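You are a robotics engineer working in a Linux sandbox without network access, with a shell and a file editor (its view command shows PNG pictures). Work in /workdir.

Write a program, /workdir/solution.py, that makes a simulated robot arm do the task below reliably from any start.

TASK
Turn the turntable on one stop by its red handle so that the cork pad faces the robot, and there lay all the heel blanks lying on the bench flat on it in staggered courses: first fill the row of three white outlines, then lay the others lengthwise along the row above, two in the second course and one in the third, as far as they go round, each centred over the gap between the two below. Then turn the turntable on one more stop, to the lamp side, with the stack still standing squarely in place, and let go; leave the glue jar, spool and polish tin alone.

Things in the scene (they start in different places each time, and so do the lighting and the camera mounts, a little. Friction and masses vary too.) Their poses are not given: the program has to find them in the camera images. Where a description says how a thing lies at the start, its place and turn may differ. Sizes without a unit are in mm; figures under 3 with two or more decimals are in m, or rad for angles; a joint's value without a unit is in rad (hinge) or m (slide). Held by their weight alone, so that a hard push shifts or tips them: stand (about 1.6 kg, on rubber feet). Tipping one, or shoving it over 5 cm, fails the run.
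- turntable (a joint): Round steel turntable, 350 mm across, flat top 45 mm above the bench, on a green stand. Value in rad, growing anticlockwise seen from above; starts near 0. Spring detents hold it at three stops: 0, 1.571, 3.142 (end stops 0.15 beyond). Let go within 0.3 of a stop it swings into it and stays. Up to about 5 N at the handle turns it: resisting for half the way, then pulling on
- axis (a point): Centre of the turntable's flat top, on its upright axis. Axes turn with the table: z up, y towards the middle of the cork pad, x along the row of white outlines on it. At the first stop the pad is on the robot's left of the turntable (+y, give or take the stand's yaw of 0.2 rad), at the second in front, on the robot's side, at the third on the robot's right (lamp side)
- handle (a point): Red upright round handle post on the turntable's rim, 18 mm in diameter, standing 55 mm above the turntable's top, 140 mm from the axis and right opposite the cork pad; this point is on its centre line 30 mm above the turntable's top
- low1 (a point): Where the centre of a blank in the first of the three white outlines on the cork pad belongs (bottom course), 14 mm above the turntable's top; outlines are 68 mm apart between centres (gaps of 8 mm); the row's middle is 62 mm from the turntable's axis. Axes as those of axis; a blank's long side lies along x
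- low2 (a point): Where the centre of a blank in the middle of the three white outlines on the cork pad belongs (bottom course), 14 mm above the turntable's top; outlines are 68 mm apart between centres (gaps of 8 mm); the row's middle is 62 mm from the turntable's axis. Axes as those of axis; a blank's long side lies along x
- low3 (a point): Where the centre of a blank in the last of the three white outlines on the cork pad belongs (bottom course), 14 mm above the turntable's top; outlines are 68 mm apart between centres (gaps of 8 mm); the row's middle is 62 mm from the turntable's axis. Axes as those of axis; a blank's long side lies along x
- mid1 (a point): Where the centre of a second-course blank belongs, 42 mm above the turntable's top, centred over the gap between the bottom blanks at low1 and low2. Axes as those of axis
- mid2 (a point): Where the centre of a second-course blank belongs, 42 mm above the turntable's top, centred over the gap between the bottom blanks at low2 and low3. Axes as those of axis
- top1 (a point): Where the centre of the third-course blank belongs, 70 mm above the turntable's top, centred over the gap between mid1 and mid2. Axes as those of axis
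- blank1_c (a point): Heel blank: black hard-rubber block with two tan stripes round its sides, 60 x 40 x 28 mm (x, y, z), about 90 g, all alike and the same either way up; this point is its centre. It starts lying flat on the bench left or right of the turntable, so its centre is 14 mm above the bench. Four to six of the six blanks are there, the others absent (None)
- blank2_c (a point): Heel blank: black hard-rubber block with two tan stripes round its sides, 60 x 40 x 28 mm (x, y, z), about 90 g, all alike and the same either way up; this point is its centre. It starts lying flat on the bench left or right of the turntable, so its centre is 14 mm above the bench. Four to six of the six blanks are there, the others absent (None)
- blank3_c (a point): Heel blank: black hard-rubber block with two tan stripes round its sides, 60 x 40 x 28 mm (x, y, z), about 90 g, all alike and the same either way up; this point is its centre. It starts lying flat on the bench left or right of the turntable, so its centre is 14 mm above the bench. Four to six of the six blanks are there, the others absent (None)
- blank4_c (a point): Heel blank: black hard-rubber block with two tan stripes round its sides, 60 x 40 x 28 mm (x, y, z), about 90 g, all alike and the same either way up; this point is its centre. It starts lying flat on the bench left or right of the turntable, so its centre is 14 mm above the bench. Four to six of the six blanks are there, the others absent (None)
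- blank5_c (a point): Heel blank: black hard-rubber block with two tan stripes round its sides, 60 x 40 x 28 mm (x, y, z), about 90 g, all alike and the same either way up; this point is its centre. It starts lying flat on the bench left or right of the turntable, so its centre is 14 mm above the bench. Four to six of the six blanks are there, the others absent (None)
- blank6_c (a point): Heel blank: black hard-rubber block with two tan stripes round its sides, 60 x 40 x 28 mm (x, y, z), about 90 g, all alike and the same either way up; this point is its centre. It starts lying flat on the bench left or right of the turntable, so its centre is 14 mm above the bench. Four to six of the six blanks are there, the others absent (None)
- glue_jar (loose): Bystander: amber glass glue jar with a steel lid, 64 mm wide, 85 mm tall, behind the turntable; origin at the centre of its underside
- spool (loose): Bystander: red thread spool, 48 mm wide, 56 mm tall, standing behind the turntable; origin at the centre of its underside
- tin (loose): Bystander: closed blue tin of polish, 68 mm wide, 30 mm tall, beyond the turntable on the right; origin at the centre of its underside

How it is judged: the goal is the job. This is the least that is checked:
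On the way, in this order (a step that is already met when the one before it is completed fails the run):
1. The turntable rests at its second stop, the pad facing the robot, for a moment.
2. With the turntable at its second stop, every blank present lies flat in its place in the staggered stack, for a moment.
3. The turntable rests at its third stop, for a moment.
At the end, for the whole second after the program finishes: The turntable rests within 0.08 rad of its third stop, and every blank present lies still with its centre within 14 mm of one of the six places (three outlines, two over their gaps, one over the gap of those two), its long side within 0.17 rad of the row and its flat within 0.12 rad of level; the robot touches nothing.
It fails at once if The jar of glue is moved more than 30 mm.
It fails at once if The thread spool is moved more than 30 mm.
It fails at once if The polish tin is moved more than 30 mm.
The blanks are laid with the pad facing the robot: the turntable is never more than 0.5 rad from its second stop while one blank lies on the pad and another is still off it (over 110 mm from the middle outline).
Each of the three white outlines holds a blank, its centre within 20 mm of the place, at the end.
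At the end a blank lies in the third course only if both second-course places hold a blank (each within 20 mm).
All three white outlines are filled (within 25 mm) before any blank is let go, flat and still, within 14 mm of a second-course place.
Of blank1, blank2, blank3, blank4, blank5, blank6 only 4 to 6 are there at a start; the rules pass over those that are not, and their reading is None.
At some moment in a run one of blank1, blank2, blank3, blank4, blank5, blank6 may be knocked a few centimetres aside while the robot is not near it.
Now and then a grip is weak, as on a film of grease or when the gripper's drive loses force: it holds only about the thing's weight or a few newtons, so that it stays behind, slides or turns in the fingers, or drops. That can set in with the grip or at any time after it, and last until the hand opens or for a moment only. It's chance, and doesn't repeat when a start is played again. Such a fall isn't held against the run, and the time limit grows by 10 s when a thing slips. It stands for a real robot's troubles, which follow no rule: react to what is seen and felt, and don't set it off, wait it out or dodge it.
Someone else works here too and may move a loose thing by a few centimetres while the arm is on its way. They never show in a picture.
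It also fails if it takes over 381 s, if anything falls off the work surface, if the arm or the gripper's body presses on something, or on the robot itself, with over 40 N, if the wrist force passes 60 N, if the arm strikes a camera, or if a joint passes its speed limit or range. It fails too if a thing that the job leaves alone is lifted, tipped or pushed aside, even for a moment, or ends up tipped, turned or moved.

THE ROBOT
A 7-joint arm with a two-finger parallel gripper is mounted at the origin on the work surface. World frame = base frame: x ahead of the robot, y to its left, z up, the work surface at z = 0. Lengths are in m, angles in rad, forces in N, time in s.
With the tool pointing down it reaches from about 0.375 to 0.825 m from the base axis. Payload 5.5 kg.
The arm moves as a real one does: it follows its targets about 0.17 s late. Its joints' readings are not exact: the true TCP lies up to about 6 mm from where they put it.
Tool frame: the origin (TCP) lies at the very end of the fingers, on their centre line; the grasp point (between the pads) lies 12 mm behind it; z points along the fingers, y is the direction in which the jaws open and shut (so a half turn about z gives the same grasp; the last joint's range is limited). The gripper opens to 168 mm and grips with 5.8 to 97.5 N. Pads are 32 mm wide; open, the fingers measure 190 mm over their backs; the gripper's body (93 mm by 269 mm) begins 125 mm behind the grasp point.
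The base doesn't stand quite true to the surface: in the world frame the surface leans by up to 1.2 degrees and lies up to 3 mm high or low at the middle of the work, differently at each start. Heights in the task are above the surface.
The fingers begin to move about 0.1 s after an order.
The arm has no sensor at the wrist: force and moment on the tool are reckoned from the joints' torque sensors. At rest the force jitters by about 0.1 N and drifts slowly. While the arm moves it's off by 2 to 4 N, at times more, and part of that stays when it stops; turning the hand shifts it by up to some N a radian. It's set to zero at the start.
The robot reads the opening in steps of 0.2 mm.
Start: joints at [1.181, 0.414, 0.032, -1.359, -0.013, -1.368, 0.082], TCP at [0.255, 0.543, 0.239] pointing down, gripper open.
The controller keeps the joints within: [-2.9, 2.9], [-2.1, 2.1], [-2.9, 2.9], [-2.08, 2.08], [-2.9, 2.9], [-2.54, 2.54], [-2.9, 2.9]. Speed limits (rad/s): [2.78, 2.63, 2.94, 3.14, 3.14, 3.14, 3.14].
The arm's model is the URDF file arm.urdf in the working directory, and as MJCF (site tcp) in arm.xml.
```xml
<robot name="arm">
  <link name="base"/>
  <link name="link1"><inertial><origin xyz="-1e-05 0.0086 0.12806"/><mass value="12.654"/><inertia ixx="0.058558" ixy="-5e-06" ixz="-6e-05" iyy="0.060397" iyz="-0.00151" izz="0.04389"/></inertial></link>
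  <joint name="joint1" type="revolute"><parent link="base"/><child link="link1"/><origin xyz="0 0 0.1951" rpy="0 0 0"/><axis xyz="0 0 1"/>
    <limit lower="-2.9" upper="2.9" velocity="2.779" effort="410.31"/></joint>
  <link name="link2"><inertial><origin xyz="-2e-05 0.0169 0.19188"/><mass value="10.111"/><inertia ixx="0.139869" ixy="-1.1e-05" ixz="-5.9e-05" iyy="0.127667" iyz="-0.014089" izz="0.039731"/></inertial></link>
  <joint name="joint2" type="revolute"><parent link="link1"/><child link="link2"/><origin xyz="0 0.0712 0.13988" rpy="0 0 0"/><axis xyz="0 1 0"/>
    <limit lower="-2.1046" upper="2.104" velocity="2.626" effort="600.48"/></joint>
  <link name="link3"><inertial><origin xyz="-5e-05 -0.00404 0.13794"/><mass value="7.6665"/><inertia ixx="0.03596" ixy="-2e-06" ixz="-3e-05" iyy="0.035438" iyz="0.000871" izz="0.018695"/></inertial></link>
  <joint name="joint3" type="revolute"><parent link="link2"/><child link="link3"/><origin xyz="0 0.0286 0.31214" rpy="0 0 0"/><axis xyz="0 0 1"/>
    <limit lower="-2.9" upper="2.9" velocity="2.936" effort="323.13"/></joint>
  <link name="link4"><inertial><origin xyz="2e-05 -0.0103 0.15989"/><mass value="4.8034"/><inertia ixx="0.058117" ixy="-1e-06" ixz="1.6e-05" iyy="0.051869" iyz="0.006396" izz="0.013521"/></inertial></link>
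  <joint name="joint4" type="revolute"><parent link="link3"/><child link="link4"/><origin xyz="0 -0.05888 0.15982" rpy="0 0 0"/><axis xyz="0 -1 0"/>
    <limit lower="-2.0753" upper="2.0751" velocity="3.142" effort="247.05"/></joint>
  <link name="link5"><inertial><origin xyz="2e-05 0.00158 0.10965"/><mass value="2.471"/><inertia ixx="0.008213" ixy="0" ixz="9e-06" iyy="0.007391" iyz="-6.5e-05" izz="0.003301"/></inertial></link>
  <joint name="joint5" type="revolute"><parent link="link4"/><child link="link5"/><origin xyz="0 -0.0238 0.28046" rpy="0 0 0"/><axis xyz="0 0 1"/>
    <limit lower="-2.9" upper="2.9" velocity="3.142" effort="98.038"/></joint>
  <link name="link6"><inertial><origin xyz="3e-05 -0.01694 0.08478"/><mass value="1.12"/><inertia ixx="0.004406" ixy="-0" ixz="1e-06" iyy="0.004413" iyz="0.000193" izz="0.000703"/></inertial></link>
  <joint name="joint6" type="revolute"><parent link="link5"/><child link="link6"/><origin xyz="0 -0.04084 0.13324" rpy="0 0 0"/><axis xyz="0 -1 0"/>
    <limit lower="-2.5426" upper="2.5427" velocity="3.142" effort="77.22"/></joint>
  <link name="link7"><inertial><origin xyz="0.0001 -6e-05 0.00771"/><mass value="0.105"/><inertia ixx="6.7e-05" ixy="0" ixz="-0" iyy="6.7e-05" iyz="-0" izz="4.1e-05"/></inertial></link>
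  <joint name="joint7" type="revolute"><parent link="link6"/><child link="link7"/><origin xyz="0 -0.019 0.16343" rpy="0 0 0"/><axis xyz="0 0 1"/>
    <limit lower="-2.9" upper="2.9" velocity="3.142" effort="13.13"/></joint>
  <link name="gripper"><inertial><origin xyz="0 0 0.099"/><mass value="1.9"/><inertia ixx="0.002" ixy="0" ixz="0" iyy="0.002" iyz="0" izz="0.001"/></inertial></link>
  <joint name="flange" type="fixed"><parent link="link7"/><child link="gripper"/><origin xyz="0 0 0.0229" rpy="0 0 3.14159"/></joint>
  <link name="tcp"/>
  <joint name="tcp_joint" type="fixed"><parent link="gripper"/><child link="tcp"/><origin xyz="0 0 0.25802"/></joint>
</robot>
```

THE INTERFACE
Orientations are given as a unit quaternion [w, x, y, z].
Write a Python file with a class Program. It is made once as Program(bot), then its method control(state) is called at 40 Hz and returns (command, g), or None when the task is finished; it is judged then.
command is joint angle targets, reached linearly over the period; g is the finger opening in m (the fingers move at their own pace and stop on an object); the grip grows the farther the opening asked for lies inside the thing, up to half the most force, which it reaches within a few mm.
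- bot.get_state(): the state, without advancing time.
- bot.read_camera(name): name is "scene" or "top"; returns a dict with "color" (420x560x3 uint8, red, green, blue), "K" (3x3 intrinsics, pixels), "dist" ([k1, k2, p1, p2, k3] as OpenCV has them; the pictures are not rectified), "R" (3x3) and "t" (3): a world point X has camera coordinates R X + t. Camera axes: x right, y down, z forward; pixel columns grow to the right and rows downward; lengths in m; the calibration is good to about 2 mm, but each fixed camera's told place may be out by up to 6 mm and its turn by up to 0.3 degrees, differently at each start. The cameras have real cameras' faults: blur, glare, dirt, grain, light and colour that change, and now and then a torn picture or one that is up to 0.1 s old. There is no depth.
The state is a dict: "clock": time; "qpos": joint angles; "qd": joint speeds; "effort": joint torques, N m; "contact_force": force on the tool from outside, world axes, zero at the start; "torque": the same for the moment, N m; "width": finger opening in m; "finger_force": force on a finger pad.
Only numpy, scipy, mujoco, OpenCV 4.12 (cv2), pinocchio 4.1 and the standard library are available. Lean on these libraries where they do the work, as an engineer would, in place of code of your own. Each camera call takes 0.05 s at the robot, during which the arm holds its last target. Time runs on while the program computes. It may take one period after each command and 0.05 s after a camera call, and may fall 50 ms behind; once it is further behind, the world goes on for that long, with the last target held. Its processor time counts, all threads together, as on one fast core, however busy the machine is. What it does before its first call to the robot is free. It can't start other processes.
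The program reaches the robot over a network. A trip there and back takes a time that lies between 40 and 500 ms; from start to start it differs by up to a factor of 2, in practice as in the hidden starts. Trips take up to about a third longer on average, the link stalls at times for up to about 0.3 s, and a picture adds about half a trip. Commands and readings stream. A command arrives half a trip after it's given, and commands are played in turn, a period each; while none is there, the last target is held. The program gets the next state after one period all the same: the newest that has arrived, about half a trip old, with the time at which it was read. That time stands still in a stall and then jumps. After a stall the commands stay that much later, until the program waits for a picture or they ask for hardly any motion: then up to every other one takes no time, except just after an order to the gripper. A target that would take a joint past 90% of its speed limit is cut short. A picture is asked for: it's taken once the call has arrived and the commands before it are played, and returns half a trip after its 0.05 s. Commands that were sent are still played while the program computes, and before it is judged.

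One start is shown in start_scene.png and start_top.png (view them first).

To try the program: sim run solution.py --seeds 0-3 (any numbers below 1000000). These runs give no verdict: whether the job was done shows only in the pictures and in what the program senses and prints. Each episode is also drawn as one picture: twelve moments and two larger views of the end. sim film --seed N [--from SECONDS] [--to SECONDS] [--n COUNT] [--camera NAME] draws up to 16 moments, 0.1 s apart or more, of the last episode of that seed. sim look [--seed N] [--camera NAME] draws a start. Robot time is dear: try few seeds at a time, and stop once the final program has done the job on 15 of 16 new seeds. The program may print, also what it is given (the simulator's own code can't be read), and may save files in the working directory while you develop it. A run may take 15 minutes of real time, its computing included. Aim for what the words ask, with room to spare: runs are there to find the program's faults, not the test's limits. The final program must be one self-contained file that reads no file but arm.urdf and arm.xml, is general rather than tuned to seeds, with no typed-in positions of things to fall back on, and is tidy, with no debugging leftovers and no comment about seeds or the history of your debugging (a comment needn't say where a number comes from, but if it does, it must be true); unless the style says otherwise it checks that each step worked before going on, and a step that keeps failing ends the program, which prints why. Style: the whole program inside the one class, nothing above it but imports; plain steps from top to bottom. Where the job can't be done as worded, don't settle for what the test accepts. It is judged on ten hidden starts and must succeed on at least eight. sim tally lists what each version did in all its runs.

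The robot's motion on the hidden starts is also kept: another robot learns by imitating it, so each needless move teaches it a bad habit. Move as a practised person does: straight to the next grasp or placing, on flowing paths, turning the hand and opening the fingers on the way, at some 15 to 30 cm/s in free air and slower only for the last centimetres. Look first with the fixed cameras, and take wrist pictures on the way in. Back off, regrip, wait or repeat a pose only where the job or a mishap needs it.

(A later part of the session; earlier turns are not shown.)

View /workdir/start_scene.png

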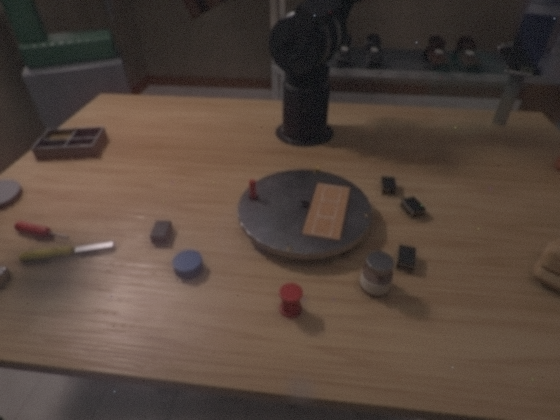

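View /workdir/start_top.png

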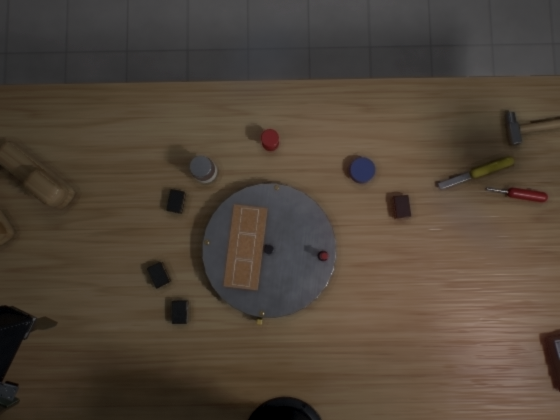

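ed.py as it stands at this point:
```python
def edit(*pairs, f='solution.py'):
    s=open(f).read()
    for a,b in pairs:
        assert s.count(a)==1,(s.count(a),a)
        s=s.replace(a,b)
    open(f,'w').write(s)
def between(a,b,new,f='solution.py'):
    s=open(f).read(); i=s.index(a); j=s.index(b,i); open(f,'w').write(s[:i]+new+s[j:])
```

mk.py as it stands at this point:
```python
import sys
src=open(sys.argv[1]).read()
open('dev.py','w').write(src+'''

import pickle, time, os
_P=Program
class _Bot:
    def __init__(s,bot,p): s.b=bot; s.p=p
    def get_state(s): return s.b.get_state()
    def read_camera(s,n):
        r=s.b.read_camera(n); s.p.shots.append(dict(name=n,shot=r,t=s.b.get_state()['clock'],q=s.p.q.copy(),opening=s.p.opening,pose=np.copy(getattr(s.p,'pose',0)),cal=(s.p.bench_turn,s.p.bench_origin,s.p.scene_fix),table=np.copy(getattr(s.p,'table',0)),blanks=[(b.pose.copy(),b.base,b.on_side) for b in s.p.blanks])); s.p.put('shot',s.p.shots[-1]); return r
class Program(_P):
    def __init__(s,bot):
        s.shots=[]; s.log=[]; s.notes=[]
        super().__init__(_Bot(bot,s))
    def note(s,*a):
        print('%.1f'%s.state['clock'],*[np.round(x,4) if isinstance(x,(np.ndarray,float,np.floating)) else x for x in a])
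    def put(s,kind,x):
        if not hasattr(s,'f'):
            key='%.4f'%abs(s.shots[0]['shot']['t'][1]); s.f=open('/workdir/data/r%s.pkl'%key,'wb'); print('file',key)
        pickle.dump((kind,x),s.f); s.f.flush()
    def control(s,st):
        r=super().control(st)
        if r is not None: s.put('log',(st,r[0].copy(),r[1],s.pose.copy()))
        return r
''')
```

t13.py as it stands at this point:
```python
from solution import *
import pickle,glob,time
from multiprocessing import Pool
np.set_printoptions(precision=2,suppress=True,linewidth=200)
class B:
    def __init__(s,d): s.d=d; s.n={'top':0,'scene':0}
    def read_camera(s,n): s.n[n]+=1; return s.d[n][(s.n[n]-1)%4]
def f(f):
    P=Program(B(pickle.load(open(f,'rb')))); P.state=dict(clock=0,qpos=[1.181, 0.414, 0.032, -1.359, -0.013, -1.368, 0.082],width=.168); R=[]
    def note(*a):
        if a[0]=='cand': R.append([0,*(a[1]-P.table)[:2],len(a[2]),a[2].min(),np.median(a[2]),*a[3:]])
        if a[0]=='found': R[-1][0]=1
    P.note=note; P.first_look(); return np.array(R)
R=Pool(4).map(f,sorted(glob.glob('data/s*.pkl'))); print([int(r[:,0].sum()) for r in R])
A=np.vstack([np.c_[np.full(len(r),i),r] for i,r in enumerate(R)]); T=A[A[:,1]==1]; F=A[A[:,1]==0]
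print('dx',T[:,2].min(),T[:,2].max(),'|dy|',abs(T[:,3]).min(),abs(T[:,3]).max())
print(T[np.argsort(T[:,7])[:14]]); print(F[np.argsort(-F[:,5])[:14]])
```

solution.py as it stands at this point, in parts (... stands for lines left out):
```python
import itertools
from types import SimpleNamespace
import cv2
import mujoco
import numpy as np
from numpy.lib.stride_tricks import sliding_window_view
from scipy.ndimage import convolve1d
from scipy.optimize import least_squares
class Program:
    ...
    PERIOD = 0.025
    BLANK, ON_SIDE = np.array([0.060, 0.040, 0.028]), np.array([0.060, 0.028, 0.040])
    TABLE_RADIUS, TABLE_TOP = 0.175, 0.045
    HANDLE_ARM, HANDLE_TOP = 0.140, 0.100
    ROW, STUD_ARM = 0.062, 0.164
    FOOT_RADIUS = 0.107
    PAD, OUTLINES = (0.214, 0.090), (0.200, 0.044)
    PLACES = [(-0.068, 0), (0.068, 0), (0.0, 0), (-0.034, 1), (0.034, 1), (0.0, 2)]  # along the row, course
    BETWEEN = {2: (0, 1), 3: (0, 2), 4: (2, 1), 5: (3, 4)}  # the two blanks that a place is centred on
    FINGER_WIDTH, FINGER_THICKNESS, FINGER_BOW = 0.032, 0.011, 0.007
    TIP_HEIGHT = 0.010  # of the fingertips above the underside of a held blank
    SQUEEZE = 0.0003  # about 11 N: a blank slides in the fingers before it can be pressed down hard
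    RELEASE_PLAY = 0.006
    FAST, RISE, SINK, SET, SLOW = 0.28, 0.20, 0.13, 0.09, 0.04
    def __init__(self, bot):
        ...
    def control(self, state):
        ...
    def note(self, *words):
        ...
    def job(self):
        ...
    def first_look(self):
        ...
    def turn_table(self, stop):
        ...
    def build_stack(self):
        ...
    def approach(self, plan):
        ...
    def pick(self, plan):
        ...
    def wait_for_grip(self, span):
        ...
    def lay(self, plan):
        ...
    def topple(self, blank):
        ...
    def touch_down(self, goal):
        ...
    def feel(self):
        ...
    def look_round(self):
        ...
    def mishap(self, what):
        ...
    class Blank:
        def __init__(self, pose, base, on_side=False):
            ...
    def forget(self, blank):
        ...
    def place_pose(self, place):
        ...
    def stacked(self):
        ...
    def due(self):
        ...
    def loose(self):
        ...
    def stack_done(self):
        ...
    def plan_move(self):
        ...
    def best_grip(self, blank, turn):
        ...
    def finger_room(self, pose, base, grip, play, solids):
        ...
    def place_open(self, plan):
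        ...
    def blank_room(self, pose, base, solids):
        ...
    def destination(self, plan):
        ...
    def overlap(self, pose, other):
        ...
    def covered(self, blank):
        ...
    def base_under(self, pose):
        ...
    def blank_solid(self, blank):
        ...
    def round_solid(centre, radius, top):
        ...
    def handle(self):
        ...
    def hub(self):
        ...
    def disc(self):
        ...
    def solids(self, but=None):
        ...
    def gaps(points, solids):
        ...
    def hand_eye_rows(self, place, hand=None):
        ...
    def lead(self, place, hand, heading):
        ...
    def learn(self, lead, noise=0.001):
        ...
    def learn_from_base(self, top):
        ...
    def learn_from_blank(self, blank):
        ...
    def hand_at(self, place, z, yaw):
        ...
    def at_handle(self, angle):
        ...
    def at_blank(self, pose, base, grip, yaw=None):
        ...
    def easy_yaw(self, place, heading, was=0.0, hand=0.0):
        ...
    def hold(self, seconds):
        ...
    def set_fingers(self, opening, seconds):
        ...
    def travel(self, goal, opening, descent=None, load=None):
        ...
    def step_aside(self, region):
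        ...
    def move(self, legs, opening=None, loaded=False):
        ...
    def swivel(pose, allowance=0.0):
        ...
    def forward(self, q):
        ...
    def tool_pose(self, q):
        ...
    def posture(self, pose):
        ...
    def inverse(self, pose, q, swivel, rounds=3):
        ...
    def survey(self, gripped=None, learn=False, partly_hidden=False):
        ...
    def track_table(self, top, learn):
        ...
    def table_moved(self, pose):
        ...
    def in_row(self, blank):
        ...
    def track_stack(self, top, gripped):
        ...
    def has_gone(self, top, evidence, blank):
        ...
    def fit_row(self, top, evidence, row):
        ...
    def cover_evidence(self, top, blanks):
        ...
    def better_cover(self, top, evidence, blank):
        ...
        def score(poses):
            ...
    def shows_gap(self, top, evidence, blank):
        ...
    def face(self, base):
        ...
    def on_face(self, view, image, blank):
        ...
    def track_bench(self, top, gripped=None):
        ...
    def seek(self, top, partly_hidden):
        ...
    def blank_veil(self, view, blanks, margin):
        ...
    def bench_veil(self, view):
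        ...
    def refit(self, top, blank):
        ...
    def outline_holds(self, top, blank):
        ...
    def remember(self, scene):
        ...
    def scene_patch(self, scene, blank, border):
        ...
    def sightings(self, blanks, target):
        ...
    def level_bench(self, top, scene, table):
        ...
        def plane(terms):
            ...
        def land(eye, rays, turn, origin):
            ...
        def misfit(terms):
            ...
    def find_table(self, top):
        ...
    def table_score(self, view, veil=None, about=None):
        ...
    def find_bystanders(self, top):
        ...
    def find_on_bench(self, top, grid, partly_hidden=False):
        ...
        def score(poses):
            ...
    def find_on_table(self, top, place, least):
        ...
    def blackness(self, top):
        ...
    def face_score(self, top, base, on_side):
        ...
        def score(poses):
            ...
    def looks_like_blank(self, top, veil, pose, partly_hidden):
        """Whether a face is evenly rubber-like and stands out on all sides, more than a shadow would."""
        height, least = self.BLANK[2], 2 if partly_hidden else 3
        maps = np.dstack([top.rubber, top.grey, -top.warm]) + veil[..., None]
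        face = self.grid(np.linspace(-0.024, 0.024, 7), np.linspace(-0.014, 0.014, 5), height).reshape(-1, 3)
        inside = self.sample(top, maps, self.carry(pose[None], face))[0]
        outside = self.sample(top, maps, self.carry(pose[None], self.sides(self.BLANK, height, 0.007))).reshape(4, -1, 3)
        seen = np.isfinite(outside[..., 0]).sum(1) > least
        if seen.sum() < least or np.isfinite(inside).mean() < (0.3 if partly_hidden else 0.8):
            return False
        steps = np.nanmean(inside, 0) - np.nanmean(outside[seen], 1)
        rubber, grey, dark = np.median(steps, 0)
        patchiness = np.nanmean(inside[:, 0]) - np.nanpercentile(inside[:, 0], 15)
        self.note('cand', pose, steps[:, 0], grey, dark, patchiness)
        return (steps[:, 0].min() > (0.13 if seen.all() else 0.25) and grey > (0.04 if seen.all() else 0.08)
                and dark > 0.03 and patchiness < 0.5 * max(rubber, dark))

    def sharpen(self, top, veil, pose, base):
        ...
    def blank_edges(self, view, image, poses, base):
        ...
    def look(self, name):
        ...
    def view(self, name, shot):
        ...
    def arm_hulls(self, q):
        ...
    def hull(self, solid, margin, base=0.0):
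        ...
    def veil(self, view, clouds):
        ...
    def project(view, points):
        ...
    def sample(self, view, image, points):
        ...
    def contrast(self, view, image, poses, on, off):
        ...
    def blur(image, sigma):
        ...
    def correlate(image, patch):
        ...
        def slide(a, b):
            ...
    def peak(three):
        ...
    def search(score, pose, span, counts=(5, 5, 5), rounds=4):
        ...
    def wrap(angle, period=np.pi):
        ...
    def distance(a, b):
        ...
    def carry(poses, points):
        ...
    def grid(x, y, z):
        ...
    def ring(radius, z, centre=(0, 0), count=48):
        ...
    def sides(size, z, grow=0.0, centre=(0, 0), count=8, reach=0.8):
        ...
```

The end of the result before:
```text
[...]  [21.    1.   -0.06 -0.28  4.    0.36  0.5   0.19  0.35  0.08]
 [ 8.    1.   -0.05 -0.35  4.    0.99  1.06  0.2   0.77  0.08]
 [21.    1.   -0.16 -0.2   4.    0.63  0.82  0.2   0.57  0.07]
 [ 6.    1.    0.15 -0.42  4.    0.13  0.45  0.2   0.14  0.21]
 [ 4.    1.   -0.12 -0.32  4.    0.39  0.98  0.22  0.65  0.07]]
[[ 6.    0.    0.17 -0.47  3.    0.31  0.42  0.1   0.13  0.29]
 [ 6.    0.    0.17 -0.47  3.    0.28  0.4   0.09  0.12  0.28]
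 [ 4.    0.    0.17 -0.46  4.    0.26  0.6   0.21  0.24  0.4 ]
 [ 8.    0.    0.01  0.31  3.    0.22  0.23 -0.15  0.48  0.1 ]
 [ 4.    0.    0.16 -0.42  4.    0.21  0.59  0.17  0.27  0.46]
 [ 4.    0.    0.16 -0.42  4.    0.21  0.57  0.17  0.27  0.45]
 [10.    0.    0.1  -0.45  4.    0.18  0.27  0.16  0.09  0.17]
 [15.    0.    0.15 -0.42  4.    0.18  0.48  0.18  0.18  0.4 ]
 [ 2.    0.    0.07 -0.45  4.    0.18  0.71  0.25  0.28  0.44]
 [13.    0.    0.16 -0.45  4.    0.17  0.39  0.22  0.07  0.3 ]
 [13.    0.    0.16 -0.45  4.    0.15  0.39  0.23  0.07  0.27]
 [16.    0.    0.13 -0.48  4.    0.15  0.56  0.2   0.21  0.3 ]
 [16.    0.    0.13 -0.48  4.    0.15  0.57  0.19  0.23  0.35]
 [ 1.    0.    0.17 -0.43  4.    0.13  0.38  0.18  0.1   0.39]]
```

```bash
cd /workdir && python - <<'E'
from ed import *
edit(("patchiness < 0.5 * max(rubber, dark))","patchiness < 0.05 + 0.7 * dark)"),("        rubber, grey, dark = np.median","        _, grey, dark = np.median"))
edit(("*(a[1]-P.table)[:2]","(a[1]-P.table)[0],a[1][1]"),("print(T[np.argsort(T[:,7])[:14]]); print(F[np.argsort(-F[:,5])[:14]])","m=lambda A:A[:,9]-.05-.7*A[:,8]; print(T[np.argsort(-m(T))[:5]]); F=F[(F[:,7]>.02)&(F[:,5]>.05)]; print(F[np.argsort(m(F))[:10]])"),f='t13.py')
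E
python t13.py; python mk.py solution.py; cat hook.py >> dev.py;  sim run dev.py --seeds 25,26 > o.txt; cut -c1-220 o.txt | grep -v -E ' (table|gap|sight|cand|touch|learn|face) ' | grep -v '^ *0.0 found'
```

```text
[5, 5, 5, 4, 4, 6, 5, 5, 5, 5, 5, 5, 5, 5, 6, 4, 5, 4, 6, 5, 5, 4, 6, 6]
dx -0.2782 0.12860000000000027 |dy| 0.22276000000000062 0.3801600000000008
[[10.    1.   -0.11 -0.32  4.    0.19  0.3   0.1   0.1   0.07]
 [13.    1.   -0.18 -0.32  4.    0.14  0.69  0.28  0.2   0.1 ]
 [ 0.    1.   -0.03 -0.26  4.    0.82  0.95  0.31  0.43  0.25]
 [16.    1.   -0.19 -0.31  4.    0.57  0.87  0.38  0.22  0.1 ]
 [10.    1.   -0.05  0.23  4.    0.45  0.78  0.27  0.26  0.11]]
[[22.    0.   -0.02  0.12  3.    0.08  0.24  0.12  0.14  0.13]
 [ 2.    0.    0.09 -0.47  4.    0.05  0.76  0.22  0.38  0.33]
 [10.    0.    0.1  -0.44  4.    0.18  0.27  0.16  0.09  0.17]
 [ 6.    0.    0.15 -0.44  4.    0.13  0.45  0.2   0.14  0.21]
 [12.    0.    0.13 -0.45  4.    0.12  0.48  0.19  0.18  0.26]
 [12.    0.    0.1  -0.57  4.    0.11  0.22  0.05  0.1   0.21]
 [12.    0.    0.1  -0.57  4.    0.1   0.21  0.05  0.07  0.21]
 [16.    0.    0.13 -0.49  4.    0.15  0.56  0.2   0.21  0.3 ]
 [18.    0.    0.07 -0.44  4.    0.05  0.5   0.19  0.16  0.28]
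 [18.    0.    0.08 -0.48  4.    0.05  0.39  0.15  0.15  0.27]]
seed 25: ran (135.06 s, 6.16 s of it while the program computed)
  peaks (forces smoothed over 0.04 s; joint_speed as a share of its limit): {'wrist_N': 17.64, 'joint_speed': 0.71}
  printed:
    file 0.5625
    0.0 6 blanks found [ 0.5257 -0.026  -0.0582] [-0.0166 -0.0129  0.9998]
    8.4 plan [ 0.5797 -0.2858 -0.008 ] 0 0.0 0 0.013 0.013
    14.0 HOOK tip low
    16.3 plan [ 0.4581 -0.2813  0.046 ] 1 0.0 0 0.013 0.013
    19.0 the stack has been disturbed
    23.4 tcand False 2.5923 [ 0.4812 -0.0891  1.3766] 0.045 9180
    23.4 tcand True 2.6935 [ 0.4779 -0.0878  1.4837] 0.045 9180
    23.4 plan [ 0.4778 -0.0876  1.483 ] None 0.0 0 0.013 0.013
    28.8 laid [array([0.7, 0.4])] 0.016
    30.5 found [ 0.4996 -0.302  -1.691 ] 0.0
    30.5 plan [ 0.3645 -0.3092 -0.0952] 0 0.0 0 0.013 0.013
    36.3 plan [ 0.4996 -0.302  -1.6958] 2 0.0 0 0.013 0.013
    39.5 laid [array([-1. , -1.2])] 0.0152
    42.5 plan [ 0.5811  0.2697 -0.265 ] 4 0.0 0 0.013 0.013
    48.6 HOOK flick mid
    50.5 plan [ 0.458   0.3125 -0.0904] 3 0.0 0 0.013 0.013
    53.4 the stack has been disturbed
    53.4 tcand False 2.4127 [0.4684 0.0396 1.6199] 0.073 28393
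    53.4 tcand True 2.7337 [ 0.463  -0.0271  1.5879] 0.073 28393
    53.4 cover 118.8615 0.045 [  2.    5.8 -60. ]
    55.4 plan [ 0.463  -0.0271  1.5881] None 0.0 0 0.013 0.013
    61.1 the fingers did not close on a blank
    62.8 tcand False 2.6265 [ 0.464  -0.0269  1.5048] 0.073 22310
    62.8 tcand True 2.8557 [ 0.4636 -0.0234  1.5208] 0.073 22310
    62.8 plan [ 0.4637 -0.0234  1.521 ] None 0.0 0 0.013 0.013
    68.4 the fingers did not close on a blank
    70.0 tcand False 2.603 [ 0.464  -0.0277  1.5288] 0.073 25298
    70.0 tcand True 2.7717 [ 0.464  -0.0273  1.4857] 0.073 25298
    70.0 plan [ 0.464  -0.0273  1.4865] None 0.0 0 0.013 0.013
    75.7 the fingers did not close on a blank
    77.2 tcand False 2.6093 [ 0.4643 -0.026   1.4788] 0.073 27062
    77.2 tcand True 2.7742 [ 0.4634 -0.0274  1.5308] 0.073 27062
    77.2 plan [ 0.4634 -0.0273  1.5301] None 0.0 0 0.013 0.013
    82.9 the fingers did not close on a blank
    84.5 tcand False 2.5833 [ 0.4644 -0.0271  1.5288] 0.073 26333
    84.5 tcand True 2.825 [ 0.4634 -0.0275  1.5388] 0.073 26333
    84.5 plan [ 0.4634 -0.0275  1.5392] None 0.0 0 0.013 0.013
    90.2 the fingers did not close on a blank
    91.8 tcand False 2.5732 [ 0.4639 -0.0273  1.5208] 0.073 26194
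    91.8 tcand True 2.7642 [ 0.4632 -0.0275  1.5088] 0.073 26194
    91.8 plan [ 0.4632 -0.0274  1.5087] None 0.0 0 0.013 0.013
    97.5 the fingers did not close on a blank
    99.1 tcand False 2.5844 [ 0.464  -0.0272  1.5288] 0.073 26717
    99.1 tcand True 2.594 [ 0.4634 -0.0274  1.5137] 0.073 26717
    99.1 plan [ 0.4634 -0.0275  1.5144] None 0.0 0 0.013 0.013
    104.7 the fingers did not close on a blank
    106.3 tcand False 2.5052 [ 0.4647 -0.0249  1.5568] 0.073 26835
    106.3 tcand True 2.829 [ 0.4632 -0.025   1.5697] 0.073 26835
    106.3 plan [ 0.4632 -0.0249  1.5695] None 0.0 0 0.013 0.013
    112.0 the fingers did not close on a blank
    113.5 tcand False 2.4002 [ 0.4642 -0.0261  1.4908] 0.073 25276
    113.5 tcand True 2.8016 [ 0.4635 -0.025   1.5617] 0.073 25276
    113.5 plan [ 0.4635 -0.025   1.5621] None 0.0 0 0.013 0.013
    119.2 the fingers did not close on a blank
    120.8 tcand False 2.5358 [ 0.4645 -0.0251  1.5217] 0.073 24801
    120.8 tcand True 2.7044 [ 0.463  -0.0276  1.5588] 0.073 24801
    120.8 plan [ 0.463  -0.0276  1.5595] None 0.0 0 0.013 0.013
    126.3 the fingers did not close on a blank
    128.0 tcand False 2.4884 [ 0.4647 -0.022   1.5719] 0.073 28101
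    128.0 tcand True 2.7581 [ 0.4638 -0.0244  1.5377] 0.073 28101
    128.0 plan [ 0.4638 -0.0244  1.5377] None 0.0 0 0.013 0.013
    133.6 the fingers did not close on a blank
    Stopped: the blanks keep going astray
seed 26: ran (90.0 s, 2.97 s of it while the program computed)
  peaks (forces smoothed over 0.04 s; joint_speed as a share of its limit): {'wrist_N': 22.93, 'joint_speed': 0.57}; upsets: ['blank1 knocked at 60.2 s']
  printed:
    file 0.5709
    0.0 5 blanks found [0.5694 0.0254 0.0929] [-0.0122  0.0017  0.9999]
    8.5 plan [0.447  0.2544 0.0628] 1 0.0 0 0.013 0.013
    14.5 HOOK tip low
    16.8 plan [0.6025 0.3137 0.0184] 0 0.0 0 0.013 0.013
    19.8 the stack has been disturbed
    19.8 tcand False 0.7533 [0.4599 0.0939 1.6408] 0.045 102520
    19.8 tcand True 2.3471 [0.4599 0.0916 1.6328] 0.045 102520
    24.6 plan [0.4599 0.0916 1.633 ] None 0.0 0 0.013 0.013
    27.2 cover 172.8515 0.045 [0.8 3.8 0. ]
    27.2 laid [array([0.3, 2.6])] 0.0032
    29.2 a blank stands on its side, taking it to the open bench to tip it over
    34.6 found [ 0.3461  0.2152 -1.5024] 0.0
    34.6 plan [ 0.3461  0.2152 -1.5024] 1 0.0 0 0.013 0.013
    40.4 plan [ 0.3555  0.349  -0.2617] 2 0.0 0 0.013 0.013
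    43.9 cover 210.2657 0.045 [ -1.2   4.2 -12. ]
    43.9 laid [array([-1.5,  3.1])] 0.008
    47.2 plan [ 0.5325 -0.3129  0.1095] 3 0.0 0 0.013 0.013
    53.7 HOOK flick mid
    55.7 plan [ 0.3062 -0.311   0.3262] 4 0.0 0 0.013 0.013
    58.7 the stack has been disturbed
    58.7 tcand False 2.4072 [ 0.5114 -0.0375  1.6328] 0.073 15479
    58.7 tcand True 2.732 [0.5054 0.0298 1.5697] 0.073 15479
    60.5 plan [0.5054 0.0299 1.569 ] None 0.0 0 0.013 0.013
    66.5 the fingers did not close on a blank
    68.1 found [ 0.3813 -0.0437 -0.9265] 0.0
    68.1 plan [ 0.3813 -0.0437 -0.9265] 3 1.5708 -0.016 0.013 0.013
    74.8 plan [ 0.3064 -0.3116  0.323 ] 4 0.0 0 0.013 0.013
    78.5 cover 126.7089 0.045 [0. 5. 0.]
    87.1 cover 136.2915 0.045 [  2.2   2.  -24. ]
    88.3 done, 5 blanks stacked and turned to the lamp side
seed 25 drawn, picture: /workdir/pics/film_42_25.png
seed 26 drawn, picture: /workdir/pics/film_42_26.png
2 run
```

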